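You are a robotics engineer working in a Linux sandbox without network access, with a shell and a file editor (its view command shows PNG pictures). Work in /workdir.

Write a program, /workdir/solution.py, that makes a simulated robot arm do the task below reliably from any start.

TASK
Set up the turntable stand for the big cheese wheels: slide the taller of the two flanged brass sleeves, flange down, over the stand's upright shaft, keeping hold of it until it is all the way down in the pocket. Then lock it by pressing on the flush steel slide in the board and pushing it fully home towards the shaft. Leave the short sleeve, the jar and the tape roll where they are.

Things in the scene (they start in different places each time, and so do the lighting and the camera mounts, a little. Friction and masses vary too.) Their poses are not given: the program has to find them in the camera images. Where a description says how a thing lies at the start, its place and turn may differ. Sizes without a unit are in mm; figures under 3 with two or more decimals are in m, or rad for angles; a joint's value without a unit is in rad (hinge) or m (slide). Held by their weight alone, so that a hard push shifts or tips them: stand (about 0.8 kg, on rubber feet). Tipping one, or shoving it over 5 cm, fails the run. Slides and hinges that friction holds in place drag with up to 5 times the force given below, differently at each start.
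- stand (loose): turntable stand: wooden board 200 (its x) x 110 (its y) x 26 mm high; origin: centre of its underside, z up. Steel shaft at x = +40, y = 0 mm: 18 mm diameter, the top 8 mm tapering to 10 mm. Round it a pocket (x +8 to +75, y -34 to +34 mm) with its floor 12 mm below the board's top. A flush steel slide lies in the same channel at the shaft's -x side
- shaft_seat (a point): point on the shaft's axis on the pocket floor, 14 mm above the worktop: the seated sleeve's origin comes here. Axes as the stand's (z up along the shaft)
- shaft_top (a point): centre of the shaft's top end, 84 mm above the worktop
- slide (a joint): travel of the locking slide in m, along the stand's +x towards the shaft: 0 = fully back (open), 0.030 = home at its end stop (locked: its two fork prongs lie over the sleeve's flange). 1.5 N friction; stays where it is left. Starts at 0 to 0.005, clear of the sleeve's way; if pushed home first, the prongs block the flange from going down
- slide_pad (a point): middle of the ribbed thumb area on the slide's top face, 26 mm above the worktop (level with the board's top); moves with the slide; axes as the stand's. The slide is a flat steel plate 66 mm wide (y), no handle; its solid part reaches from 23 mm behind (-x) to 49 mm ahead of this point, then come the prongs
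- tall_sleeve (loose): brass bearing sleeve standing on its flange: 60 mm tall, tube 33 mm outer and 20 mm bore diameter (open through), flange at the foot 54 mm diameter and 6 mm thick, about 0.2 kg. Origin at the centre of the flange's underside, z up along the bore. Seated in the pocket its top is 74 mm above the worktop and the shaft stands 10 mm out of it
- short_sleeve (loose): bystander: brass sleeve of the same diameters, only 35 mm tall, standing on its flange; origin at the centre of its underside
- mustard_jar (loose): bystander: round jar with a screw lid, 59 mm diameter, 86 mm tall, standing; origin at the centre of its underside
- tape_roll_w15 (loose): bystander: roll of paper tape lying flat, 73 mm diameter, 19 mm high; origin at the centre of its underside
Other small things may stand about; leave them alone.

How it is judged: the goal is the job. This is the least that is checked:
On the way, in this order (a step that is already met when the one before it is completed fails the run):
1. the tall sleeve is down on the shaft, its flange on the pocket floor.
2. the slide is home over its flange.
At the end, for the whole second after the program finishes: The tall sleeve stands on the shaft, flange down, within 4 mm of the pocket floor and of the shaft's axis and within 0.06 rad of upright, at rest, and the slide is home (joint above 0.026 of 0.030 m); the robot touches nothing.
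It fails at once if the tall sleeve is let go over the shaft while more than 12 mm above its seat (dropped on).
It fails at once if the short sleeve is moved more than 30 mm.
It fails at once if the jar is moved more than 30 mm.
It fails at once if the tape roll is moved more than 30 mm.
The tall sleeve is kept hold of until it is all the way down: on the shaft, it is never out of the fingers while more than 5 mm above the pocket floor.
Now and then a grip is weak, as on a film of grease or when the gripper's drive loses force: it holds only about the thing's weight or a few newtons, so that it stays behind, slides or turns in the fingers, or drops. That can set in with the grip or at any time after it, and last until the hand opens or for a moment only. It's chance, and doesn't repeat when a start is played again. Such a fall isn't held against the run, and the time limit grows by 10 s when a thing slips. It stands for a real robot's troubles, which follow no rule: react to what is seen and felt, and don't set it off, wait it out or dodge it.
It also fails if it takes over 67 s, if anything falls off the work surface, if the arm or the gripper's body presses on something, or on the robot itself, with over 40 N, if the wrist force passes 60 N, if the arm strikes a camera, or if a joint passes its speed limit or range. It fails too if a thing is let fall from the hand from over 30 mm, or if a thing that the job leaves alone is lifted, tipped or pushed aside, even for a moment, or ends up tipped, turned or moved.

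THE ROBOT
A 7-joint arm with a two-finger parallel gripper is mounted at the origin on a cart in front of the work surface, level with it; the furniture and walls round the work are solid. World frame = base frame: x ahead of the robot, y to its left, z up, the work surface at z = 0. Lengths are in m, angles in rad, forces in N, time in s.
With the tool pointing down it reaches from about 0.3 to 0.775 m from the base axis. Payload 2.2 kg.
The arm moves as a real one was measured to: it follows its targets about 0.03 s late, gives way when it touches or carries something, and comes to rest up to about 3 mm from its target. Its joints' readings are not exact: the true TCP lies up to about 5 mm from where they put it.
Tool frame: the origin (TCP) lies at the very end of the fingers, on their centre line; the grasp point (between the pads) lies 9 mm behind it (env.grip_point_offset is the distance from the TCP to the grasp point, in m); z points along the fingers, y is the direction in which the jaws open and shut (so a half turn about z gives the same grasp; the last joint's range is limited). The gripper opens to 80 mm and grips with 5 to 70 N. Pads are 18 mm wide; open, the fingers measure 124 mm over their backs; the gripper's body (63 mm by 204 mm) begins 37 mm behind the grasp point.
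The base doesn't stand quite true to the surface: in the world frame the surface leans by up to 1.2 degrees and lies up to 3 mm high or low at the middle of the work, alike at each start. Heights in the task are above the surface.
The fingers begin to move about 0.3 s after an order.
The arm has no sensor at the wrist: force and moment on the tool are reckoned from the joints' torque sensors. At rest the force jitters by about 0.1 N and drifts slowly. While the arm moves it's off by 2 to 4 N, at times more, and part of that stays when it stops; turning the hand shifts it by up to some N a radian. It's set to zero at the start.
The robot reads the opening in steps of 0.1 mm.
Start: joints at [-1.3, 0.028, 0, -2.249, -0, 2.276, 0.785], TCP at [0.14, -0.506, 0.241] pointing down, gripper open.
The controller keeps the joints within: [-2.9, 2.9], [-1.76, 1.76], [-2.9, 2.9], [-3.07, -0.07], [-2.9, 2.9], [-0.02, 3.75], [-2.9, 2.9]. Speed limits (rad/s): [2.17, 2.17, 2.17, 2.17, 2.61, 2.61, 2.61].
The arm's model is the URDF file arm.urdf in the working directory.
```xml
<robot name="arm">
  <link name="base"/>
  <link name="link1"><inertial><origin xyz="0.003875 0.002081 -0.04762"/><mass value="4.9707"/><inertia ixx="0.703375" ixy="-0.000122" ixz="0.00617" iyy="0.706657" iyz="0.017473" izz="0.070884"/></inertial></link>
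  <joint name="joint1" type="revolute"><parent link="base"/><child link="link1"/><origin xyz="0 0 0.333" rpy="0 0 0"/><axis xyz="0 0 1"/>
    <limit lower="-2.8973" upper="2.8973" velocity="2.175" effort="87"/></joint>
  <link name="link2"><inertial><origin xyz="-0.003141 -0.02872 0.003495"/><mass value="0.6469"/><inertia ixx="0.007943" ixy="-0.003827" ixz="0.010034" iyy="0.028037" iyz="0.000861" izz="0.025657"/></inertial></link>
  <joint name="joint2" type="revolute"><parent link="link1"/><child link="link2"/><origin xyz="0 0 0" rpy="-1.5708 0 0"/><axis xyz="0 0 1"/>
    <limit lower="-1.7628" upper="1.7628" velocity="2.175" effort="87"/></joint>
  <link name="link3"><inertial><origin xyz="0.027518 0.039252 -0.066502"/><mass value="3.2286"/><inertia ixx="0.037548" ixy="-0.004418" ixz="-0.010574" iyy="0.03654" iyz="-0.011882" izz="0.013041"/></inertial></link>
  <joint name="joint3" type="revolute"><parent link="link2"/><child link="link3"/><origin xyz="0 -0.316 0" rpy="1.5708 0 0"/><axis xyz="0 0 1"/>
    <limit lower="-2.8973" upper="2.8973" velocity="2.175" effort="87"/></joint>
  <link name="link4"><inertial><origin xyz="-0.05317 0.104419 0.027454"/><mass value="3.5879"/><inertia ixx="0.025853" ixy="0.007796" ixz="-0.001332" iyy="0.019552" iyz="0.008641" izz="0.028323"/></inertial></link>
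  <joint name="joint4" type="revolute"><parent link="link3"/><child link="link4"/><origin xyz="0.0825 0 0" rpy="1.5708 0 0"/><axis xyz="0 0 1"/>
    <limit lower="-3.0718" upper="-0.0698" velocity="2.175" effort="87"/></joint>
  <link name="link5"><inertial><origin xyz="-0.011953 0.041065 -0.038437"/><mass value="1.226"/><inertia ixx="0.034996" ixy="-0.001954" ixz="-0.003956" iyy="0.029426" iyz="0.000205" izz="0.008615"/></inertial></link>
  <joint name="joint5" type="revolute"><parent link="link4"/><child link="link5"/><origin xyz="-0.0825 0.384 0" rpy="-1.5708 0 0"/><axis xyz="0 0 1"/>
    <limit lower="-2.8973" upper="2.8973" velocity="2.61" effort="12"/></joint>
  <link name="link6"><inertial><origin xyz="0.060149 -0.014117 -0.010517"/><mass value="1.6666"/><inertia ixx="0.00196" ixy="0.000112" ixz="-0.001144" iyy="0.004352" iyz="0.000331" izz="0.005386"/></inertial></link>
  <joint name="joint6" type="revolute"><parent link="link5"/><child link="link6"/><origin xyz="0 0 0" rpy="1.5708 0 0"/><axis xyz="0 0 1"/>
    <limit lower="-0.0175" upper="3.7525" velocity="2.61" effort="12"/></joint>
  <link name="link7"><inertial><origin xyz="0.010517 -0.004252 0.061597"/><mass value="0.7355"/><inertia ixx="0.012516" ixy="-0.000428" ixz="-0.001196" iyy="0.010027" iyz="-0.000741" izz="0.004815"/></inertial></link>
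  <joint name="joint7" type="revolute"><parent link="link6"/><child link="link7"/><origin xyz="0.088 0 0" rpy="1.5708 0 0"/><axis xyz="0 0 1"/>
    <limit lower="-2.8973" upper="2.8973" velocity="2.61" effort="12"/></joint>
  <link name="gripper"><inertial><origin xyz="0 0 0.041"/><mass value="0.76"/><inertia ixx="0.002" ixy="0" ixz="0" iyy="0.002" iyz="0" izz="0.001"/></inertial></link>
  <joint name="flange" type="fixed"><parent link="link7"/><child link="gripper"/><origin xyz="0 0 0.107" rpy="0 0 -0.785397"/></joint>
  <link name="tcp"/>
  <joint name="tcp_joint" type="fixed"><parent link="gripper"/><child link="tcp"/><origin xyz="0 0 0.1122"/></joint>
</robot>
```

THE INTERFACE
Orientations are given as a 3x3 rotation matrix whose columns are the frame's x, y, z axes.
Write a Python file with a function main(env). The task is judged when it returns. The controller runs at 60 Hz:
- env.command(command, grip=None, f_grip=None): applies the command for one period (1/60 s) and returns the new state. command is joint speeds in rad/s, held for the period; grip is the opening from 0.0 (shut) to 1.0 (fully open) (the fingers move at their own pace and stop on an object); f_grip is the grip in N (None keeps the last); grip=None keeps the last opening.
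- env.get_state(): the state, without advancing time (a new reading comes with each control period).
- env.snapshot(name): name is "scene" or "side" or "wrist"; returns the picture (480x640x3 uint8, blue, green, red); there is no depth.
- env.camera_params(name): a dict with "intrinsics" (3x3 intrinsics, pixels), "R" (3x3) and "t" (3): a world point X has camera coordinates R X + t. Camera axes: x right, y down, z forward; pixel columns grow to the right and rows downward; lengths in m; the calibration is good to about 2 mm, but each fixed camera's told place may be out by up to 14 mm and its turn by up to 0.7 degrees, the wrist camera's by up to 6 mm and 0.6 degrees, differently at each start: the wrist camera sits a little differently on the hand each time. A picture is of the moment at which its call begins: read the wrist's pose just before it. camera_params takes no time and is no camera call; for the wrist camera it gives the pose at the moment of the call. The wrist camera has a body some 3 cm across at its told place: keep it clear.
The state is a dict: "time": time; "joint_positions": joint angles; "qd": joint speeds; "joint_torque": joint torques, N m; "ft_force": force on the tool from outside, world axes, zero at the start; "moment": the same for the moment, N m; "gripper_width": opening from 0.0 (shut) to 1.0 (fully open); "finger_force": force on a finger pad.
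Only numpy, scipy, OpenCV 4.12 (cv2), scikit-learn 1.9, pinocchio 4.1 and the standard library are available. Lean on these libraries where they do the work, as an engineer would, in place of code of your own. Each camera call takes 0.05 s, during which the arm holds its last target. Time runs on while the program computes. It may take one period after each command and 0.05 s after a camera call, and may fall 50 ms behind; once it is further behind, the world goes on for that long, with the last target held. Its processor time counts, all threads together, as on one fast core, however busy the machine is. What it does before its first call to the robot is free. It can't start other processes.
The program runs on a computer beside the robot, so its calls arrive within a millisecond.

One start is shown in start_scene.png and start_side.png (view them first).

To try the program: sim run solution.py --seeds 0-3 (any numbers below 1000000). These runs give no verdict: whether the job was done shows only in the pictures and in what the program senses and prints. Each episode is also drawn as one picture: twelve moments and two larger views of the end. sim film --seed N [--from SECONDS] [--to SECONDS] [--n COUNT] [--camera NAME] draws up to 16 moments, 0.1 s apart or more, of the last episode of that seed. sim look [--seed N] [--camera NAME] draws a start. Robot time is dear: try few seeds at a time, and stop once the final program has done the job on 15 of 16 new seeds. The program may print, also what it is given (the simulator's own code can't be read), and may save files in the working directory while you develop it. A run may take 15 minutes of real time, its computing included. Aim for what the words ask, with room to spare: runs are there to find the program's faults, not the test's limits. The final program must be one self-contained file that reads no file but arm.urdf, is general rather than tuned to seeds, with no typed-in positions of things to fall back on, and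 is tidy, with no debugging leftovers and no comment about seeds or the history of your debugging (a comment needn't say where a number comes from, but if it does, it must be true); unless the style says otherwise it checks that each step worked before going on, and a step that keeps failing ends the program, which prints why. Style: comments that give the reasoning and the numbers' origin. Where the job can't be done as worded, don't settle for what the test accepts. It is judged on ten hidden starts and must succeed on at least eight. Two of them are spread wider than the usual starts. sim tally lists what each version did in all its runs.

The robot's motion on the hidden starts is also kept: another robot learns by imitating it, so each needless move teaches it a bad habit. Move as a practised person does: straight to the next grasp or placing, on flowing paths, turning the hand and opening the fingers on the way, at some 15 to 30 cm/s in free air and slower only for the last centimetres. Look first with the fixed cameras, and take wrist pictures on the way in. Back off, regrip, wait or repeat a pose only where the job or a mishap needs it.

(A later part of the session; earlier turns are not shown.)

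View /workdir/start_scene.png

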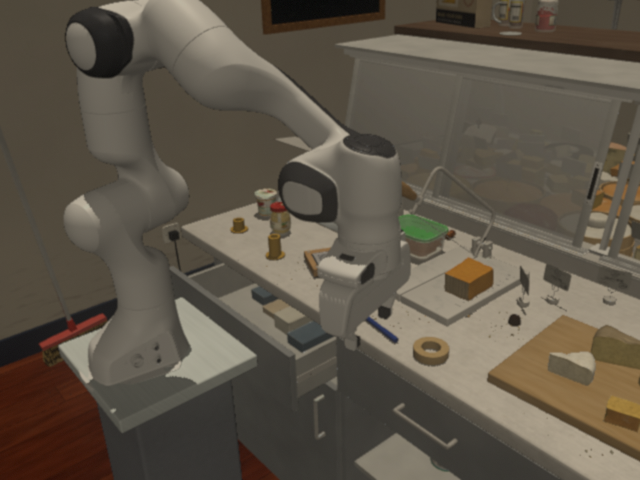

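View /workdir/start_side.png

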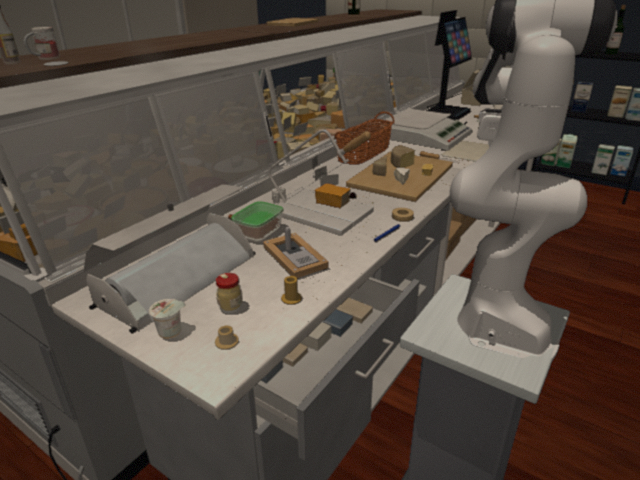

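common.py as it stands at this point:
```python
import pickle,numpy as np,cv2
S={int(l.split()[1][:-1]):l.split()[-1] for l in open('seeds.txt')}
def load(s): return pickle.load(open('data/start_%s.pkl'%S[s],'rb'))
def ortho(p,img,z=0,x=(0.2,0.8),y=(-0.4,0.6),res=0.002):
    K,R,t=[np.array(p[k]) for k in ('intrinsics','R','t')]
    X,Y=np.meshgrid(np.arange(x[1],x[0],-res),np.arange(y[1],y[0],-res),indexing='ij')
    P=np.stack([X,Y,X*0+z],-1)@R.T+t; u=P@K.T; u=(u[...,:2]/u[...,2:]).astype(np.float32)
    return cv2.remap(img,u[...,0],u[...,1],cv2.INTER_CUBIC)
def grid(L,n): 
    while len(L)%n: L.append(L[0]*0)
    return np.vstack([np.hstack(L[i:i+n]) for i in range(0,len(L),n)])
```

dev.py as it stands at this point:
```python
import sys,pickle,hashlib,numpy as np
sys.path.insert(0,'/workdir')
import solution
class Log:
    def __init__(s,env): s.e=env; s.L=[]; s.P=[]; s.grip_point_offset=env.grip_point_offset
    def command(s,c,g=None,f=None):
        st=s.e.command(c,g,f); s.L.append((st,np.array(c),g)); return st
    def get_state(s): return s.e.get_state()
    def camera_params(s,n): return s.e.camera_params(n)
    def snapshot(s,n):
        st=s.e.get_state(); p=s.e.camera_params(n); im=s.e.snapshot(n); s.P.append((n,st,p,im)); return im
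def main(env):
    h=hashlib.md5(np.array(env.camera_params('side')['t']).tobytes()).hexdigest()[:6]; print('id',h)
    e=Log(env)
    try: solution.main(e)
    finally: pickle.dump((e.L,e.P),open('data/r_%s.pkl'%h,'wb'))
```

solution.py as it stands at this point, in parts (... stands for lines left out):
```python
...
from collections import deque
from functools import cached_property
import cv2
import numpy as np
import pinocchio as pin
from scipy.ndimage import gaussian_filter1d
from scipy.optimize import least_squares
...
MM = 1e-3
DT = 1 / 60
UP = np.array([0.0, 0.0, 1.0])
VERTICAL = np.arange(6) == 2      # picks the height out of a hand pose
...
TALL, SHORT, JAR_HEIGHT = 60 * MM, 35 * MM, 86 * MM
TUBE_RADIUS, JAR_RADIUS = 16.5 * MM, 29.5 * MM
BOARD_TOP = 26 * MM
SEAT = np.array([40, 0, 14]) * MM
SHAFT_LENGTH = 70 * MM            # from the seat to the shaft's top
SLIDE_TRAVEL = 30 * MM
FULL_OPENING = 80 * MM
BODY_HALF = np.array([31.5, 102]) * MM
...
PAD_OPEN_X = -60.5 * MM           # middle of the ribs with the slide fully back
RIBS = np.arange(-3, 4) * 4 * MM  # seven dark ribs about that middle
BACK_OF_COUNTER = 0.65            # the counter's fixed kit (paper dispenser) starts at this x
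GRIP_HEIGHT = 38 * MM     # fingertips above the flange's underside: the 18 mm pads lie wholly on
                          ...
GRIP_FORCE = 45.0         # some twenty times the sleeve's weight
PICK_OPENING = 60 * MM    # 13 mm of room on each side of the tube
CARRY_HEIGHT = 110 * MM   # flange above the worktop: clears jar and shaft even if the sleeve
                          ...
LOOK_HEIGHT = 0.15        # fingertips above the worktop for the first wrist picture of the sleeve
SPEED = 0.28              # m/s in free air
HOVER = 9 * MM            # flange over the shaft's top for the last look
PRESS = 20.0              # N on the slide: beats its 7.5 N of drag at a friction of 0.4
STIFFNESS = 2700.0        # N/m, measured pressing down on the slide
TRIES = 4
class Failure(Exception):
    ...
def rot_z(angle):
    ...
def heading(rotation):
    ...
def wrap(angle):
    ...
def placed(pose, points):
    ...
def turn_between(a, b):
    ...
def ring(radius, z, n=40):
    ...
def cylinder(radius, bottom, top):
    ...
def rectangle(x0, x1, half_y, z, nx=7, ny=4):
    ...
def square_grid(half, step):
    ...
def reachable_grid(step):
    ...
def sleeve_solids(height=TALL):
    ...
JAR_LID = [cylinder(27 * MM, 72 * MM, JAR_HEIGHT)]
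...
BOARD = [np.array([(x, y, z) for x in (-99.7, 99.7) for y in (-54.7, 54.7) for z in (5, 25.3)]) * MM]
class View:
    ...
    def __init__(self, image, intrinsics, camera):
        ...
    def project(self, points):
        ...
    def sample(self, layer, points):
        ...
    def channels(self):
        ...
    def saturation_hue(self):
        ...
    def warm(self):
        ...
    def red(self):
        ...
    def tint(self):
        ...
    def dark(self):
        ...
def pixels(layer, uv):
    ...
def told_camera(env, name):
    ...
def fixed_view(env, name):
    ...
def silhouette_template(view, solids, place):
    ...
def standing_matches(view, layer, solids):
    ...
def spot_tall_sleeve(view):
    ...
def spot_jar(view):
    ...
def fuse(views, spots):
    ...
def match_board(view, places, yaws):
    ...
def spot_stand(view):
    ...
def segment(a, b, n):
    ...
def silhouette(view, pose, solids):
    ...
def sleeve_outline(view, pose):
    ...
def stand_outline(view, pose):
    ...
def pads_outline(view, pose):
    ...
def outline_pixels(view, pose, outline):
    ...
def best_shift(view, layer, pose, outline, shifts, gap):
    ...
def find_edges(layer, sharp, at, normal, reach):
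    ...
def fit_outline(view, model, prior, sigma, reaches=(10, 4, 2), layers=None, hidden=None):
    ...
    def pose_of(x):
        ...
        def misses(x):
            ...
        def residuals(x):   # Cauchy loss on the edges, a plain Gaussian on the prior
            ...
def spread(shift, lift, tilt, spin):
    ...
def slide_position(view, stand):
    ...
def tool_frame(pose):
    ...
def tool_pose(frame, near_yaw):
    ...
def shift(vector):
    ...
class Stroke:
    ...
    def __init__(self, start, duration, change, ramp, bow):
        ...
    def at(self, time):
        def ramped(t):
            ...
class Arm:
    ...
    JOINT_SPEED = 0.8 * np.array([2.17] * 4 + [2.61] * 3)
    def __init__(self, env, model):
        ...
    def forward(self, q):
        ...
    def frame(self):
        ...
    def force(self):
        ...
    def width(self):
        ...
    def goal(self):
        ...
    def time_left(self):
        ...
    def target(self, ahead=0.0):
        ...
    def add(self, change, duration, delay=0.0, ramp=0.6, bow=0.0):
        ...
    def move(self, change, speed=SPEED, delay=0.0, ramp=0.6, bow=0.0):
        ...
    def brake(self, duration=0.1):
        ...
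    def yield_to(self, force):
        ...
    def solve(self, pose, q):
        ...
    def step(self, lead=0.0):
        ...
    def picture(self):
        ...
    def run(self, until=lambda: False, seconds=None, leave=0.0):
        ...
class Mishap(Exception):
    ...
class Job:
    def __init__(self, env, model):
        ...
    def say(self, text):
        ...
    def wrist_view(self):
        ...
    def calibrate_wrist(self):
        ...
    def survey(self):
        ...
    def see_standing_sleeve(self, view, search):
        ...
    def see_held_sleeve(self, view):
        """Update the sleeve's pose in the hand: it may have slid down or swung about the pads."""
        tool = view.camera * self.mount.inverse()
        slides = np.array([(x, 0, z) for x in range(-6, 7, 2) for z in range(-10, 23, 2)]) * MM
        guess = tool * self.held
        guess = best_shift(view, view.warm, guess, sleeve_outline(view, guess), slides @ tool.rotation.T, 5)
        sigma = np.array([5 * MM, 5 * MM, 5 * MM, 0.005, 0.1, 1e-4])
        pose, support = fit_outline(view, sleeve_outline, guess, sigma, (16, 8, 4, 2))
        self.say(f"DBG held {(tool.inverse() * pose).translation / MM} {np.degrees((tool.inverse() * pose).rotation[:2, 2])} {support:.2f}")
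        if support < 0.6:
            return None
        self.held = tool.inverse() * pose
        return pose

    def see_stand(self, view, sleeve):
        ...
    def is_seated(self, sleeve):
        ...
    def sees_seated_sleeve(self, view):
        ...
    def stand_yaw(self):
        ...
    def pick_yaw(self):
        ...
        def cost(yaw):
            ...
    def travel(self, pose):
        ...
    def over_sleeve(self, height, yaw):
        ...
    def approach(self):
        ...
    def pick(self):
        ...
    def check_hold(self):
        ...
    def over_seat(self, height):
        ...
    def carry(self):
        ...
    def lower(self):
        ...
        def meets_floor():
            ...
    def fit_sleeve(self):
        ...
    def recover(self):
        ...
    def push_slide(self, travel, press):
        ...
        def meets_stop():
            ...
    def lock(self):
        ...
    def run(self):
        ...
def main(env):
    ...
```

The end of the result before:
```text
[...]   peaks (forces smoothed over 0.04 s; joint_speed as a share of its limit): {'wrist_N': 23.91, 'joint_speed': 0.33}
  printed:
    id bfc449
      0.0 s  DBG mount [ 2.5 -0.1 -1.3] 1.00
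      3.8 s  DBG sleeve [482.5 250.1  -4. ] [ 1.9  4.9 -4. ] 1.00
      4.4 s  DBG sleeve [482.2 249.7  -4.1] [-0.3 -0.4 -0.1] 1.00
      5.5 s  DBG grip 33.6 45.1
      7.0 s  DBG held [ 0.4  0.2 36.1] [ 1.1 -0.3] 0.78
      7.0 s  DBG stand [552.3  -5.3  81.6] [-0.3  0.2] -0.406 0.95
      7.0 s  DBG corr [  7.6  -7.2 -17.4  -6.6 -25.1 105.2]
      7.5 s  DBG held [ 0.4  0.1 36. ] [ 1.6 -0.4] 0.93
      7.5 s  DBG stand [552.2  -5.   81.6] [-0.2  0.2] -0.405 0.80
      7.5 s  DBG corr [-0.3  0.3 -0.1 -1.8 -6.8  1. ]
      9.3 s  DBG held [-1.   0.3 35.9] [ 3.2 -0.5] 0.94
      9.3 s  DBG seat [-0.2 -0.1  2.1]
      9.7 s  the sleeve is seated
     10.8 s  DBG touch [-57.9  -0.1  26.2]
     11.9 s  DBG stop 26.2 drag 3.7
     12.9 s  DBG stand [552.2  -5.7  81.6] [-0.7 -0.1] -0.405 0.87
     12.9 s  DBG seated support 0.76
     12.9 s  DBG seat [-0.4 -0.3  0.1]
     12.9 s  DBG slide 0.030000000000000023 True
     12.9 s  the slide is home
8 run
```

```bash
cd /workdir; python - <<'E'
s=open('solution.py').read()
def rep(a,b):
    global s
    assert s.count(a)==1,a
    s=s.replace(a,b)
rep("""        sigma = np.array([5 * MM, 5 * MM, 5 * MM, 0.005, 0.1, 1e-4])
        pose, support = fit_outline(view, sleeve_outline, guess, sigma, (16, 8, 4, 2))
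""","""        # The picture tells the swing only to 2 or 3 degrees, less well than the grasp does, so
        # the swing is set free only if the sleeve does not fit without.
        for swing in (0.002, 0.1):
            sigma = np.array([5 * MM, 5 * MM, 5 * MM, 0.002, swing, 1e-4])
            pose, support = fit_outline(view, sleeve_outline, guess, sigma, (16, 8, 4, 2))
            if support > 0.65:
                break
""")
open('solution.py','w').write(s)
s=open('dev.py').read()
open('fault.py','w').write(s.replace("        st=s.e.command(c,g,f);","""        t=s.e.get_state()['time']
        if s.tg is None and s.e.get_state()['finger_force']>30: s.tg=t
        if s.tg is not None and s.F-.3<=t-s.tg<s.F-.3+.07: g=.5
        st=s.e.command(c,g,f);""").replace("e=Log(env)","""e=Log(env); e.tg=None
    import json; e.F=json.load(open('fault.json'))[h]; print('drop at',e.F)"""))
E
python -c "
from common import *; import json
json.dump({S[k]:v for k,v in {0:.3,1:.7,2:1.1,4:1.5,6:1.35,7:2.3,8:2.0,9:3.0}.items()},open('fault.json','w'))"
sim run fault.py --seeds 0,1,2,4,6,7,8,9
```

```text
seed 0: ran (18.09 s, 0.26 s of it while the program computed)
  peaks (forces smoothed over 0.04 s; joint_speed as a share of its limit): {'wrist_N': 25.52, 'joint_speed': 0.38}
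  printed:
    id 43f779
    drop at 0.3
      0.0 s  DBG mount [-2.5  2.  -1.4] 1.00
      4.3 s  DBG sleeve [488.2 432.8  -3.5] [-7.6  0.3 -3.5] 1.00
      4.9 s  DBG sleeve [488.3 432.2  -3.4] [ 0.1 -0.7  0. ] 1.00
      5.9 s  DBG grip 33.3 45.2
      6.5 s  the sleeve slipped out of the fingers
      7.2 s  DBG sleeve [500.4 431.6  -3.3] [9.6 4.1 0.2] 0.98
      7.8 s  DBG sleeve [500.3 431.2  -3.3] [-0.1 -0.4 -0. ] 1.00
      8.9 s  DBG grip 33.5 45.2
     10.8 s  DBG held [ 0.8  0.1 36.6] [0.  0.1] 0.81
     10.8 s  DBG stand [518.4  43.9  80.5] [-0.3  0.2] -0.483 0.94
     10.8 s  DBG corr [  8.4 -17.2 -18.4  -4.   -4.5  72.7]
     11.4 s  DBG held [ 0.9  0.  36.7] [0.1 0.1] 0.81
     11.4 s  DBG stand [518.5  44.1  81.4] [-0.1  0.1] -0.479 0.87
     11.4 s  DBG corr [ 0.1  0.1  0.9 -0.4  2.7  3.9]
     13.1 s  DBG held [ 0.9 -0.1 36.5] [0.1 0.2] 0.94
     13.1 s  DBG seat [ 0.5 -0.4  2.2]
     13.5 s  the sleeve is seated
     14.7 s  DBG touch [-57.6   0.1  25.8]
     15.8 s  DBG stop 27.9 drag 1.7
     16.7 s  DBG stand [517.9  42.7  81.1] [-0.5 -0.3] -0.480 0.87
     16.7 s  DBG seated support 0.83
     16.7 s  DBG seat [-0.3  0.7  1.3]
     16.7 s  DBG slide 0.030000000000000023 True
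     16.7 s  the slide is home
seed 1: ran (18.14 s, 0.29 s of it while the program computed)
  peaks (forces smoothed over 0.04 s; joint_speed as a share of its limit): {'wrist_N': 26.66, 'joint_speed': 0.33}
  printed:
    id b41bd7
    drop at 0.7
      0.0 s  DBG mount [-1.6 -4.  -0.8] 1.00
      3.8 s  DBG sleeve [462.1 304.6  -4.5] [-1.4  7.3 -4.5] 1.00
      4.4 s  DBG sleeve [462.3 304.1  -4.1] [ 0.2 -0.5  0.4] 1.00
      5.5 s  DBG grip 32.5 45.0
      6.4 s  the sleeve slipped out of the fingers
      7.2 s  DBG sleeve [451.7 305.1  -4.3] [-30.6  79.5  -0.2] 1.00
      8.0 s  DBG sleeve [451.9 304.1  -4.4] [ 0.2 -1.  -0.1] 1.00
      9.0 s  DBG grip 32.3 45.0
     10.8 s  DBG held [ 0.7  0.2 40.3] [0. 0.] 0.93
     10.8 s  DBG stand [531.8  -8.3  82. ] [0.1 0.2] 0.449 0.82
     10.8 s  DBG corr [ -1.8 -11.5 -12.2  -3.4   0.6 -10.7]
     11.3 s  DBG held [ 0.8  0.2 40.3] [0.  0.1] 0.85
     11.3 s  DBG stand [531.6  -8.3  81.6] [-0.1  0.1] 0.453 0.84
     11.3 s  DBG corr [-0.4 -0.1 -0.3  0.5 -2.7  4.4]
     13.1 s  DBG held [ 1.  0. 40.] [0.  0.1] 0.96
     13.1 s  DBG seat [ 0.6 -0.1  1.4]
     13.5 s  the sleeve is seated
     14.7 s  DBG touch [-58.2  -0.6  25.5]
     15.8 s  DBG stop 28.7 drag 5.4
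     16.8 s  DBG stand [531.8  -8.5  81.4] [-0.4 -0.2] 0.453 0.88
     16.8 s  DBG seated support 0.84
     16.8 s  DBG seat [-0.3  0.   0.6]
     16.8 s  DBG slide 0.030250000000000023 True
     16.8 s  the slide is home
seed 2: ran (9.57 s, 0.51 s of it while the program computed)
  peaks (forces smoothed over 0.04 s; joint_speed as a share of its limit): {'wrist_N': 5.11, 'joint_speed': 0.33}
  printed:
    id c440e2
    drop at 1.1
      0.0 s  DBG mount [-4.1  0.6  0.6] 1.00
      4.5 s  DBG sleeve [430.9 424.7  -5.7] [ -6.1 -19.1  -5.7] 1.00
      5.1 s  DBG sleeve [431.1 423.5  -5.6] [ 0.3 -1.3  0.1] 1.00
      6.2 s  DBG grip 32.3 45.0
      7.5 s  the sleeve slipped out of the fingers
      8.2 s  DBG sleeve [463. 216.  -6.] [-28.8 -23.5  -0.4] 0.55
    Stopped: the sleeve is lost
seed 4: ran (10.38 s, 0.73 s of it while the program computed)
  peaks (forces smoothed over 0.04 s; joint_speed as a share of its limit): {'wrist_N': 4.75, 'joint_speed': 0.38}
  printed:
    id 28c1fd
    drop at 1.5
      0.0 s  DBG mount [1.6 0.  5. ] 1.00
      4.9 s  DBG sleeve [467.3 485.4  -5.5] [ 6.6 -3.  -5.5] 1.00
      5.5 s  DBG sleeve [467.5 484.6  -4.6] [ 0.3 -0.8  0.9] 1.00
      6.6 s  DBG grip 32.2 45.0
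      8.3 s  the sleeve slipped out of the fingers
      9.0 s  DBG sleeve [477.7 239.6  -8.1] [-35.4  57.4  -3.5] 0.63
    Stopped: the sleeve is lost
seed 6: ran (9.06 s, 0.28 s of it while the program computed)
  peaks (forces smoothed over 0.04 s; joint_speed as a share of its limit): {'wrist_N': 3.85, 'joint_speed': 0.33}
  printed:
    id b66d75
    drop at 1.35
      0.0 s  DBG mount [ 0.8  1.8 -3.9] 1.00
      3.7 s  DBG sleeve [459.2 274.5  -5.1] [-10.8   2.5  -5.1] 1.00
      4.3 s  DBG sleeve [459.2 273.7  -4.8] [ 0.  -0.8  0.3] 1.00
      5.4 s  DBG grip 33.3 45.2
      6.8 s  DBG held [ 1.1  0.1 36.5] [0. 0.] 0.72
      6.8 s  DBG stand [552.3  82.5  81.5] [-0.4  0.1] -0.123 0.92
      6.8 s  DBG corr [ -1.2  -4.1 -15.9  -3.   -6.6 -87.1]
      7.0 s  the sleeve slipped out of the fingers
      7.7 s  DBG stand [551.9  82.7  81.5] [-0.3  0. ] -0.123 0.90
      7.7 s  DBG seated support 0.00
      7.7 s  DBG sleeve [591.8 113.1  -4.8] [40. 28.  0.] 0.00
    Stopped: the sleeve is lost
seed 7: ran (10.8 s, 0.38 s of it while the program computed)
  peaks (forces smoothed over 0.04 s; joint_speed as a share of its limit): {'wrist_N': 4.66, 'joint_speed': 0.37}
  printed:
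    id 9aeea7
    drop at 2.3
      0.0 s  DBG mount [ 0.8 -1.8 -1.2] 1.00
      4.5 s  DBG sleeve [454.7 472.5  -5.2] [-10.2  -3.9  -5.2] 1.00
      5.1 s  DBG sleeve [455.1 471.9  -4.8] [ 0.4 -0.5  0.5] 1.00
      6.2 s  DBG grip 32.6 45.0
      8.5 s  DBG held [ 1.2  0.3 39. ] [-0. -0.] 0.89
      8.5 s  DBG stand [549.6  13.   81.4] [-0.2  0. ] -0.268 0.91
      8.5 s  DBG corr [ -2.2  -1.  -13.5  -0.6  -3.   58.1]
      8.7 s  the sleeve slipped out of the fingers
      9.4 s  DBG stand [549.   13.   81.5] [-0.2  0. ] -0.270 0.80
      9.4 s  DBG seated support 0.15
      9.4 s  DBG sleeve [531.6  20.1   4.8] [-18.4   6.4   9.6] 0.44
    Stopped: the sleeve is lost
seed 8: ran (13.22 s, 0.39 s of it while the program computed)
  peaks (forces smoothed over 0.04 s; joint_speed as a share of its limit): {'wrist_N': 23.65, 'joint_speed': 0.36}
  printed:
    id e5ab5a
    drop at 2.0
      0.0 s  DBG mount [-0.9 -2.3 -1.2] 1.00
      3.6 s  DBG sleeve [443.4 218.1  -6.8] [-5.  26.5 -6.8] 1.00
      4.2 s  DBG sleeve [443.6 216.6  -5. ] [ 0.2 -1.5  1.8] 1.00
      5.2 s  DBG grip 33.5 45.1
      6.9 s  DBG held [ 0.9  0.  35.9] [ 0. -0.] 0.70
      6.9 s  DBG stand [581.4 -19.6  82. ] [-0.4 -0.2] 0.290 0.94
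      6.9 s  DBG corr [  5.8   5.8 -14.4   3.2  -7.6  60.8]
      7.4 s  DBG held [18.4  1.9 48.9] [-17.7  -0. ] 0.24
      7.4 s  DBG held [-6.5 -1.8 50.5] [ 7.6 -0. ] 0.20
      7.5 s  the sleeve slipped out of the fingers
      8.2 s  DBG stand [580.3 -18.8  82. ] [-0.5 -0.2] 0.291 0.86
      8.2 s  DBG seated support 1.00
      8.2 s  DBG seat [ 0.2 -0.6  1.7]
      8.2 s  the sleeve is seated
      9.7 s  DBG touch [-58.3  -0.3  26.6]
     10.9 s  DBG stop 29.4 drag 5.6
     11.9 s  DBG stand [581.8 -18.9  82.2] [-0.6 -0.4] 0.291 0.83
     11.9 s  DBG seated support 0.82
     11.9 s  DBG seat [-1.3 -0.6 -0.3]
     11.9 s  DBG slide 0.029750000000000023 True
     11.9 s  the slide is home
seed 9: ran (13.73 s, 0.33 s of it while the program computed)
  peaks (forces smoothed over 0.04 s; joint_speed as a share of its limit): {'wrist_N': 25.66, 'joint_speed': 0.35}
  printed:
    id 0235b2
    drop at 3.0
      0.0 s  DBG mount [ 0.4  2.2 -1.4] 1.00
      3.9 s  DBG sleeve [512.2 278.   -4.1] [ -2.1 -17.5  -4.1] 1.00
      4.5 s  DBG sleeve [511.7 276.8  -4.3] [-0.6 -1.2 -0.2] 1.00
      5.6 s  DBG grip 33.1 34.4
      7.0 s  DBG held [-0.1  0.5 36.7] [-0. -0.] 0.89
      7.0 s  DBG stand [554.3  47.9  79.5] [-0.2  0.1] 0.276 0.87
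      7.0 s  DBG corr [  3.6 -22.  -18.7  -0.7  -3.  -93.2]
      7.5 s  DBG held [ 0.2  0.4 36.5] [-0. -0.] 0.80
      7.5 s  DBG stand [554.   50.1  81.4] [-0.2  0.1] 0.282 0.80
      7.5 s  DBG corr [-0.5  2.   1.7 -0.7 -0.5  6.1]
      8.8 s  DBG held [ 1.6  0.2 52.4] [-0. -0.] 0.86
      8.8 s  DBG seat [ 1.3 -0.1  1.8]
      9.2 s  the sleeve is seated
     10.4 s  DBG touch [-57.8  -0.4  26.2]
     11.4 s  DBG stop 24.6 drag 2.0
     12.4 s  DBG stand [553.9  49.9  81.9] [-0.8 -0.3] 0.281 0.88
     12.4 s  DBG seated support 0.80
     12.4 s  DBG seat [ 1.  -0.3  0.4]
     12.4 s  DBG slide 0.030000000000000023 True
     12.4 s  the slide is home
seed 0 drawn, picture: /workdir/pics/film_55_0.png
seed 1 drawn, picture: /workdir/pics/film_55_1.png
seed 2 drawn, picture: /workdir/pics/film_55_2.png
seed 4 drawn, picture: /workdir/pics/film_55_4.png
seed 6 drawn, picture: /workdir/pics/film_55_6.png
seed 7 drawn, picture: /workdir/pics/film_55_7.png
seed 8 drawn, picture: /workdir/pics/film_55_8.png
seed 9 drawn, picture: /workdir/pics/film_55_9.png
8 run
```

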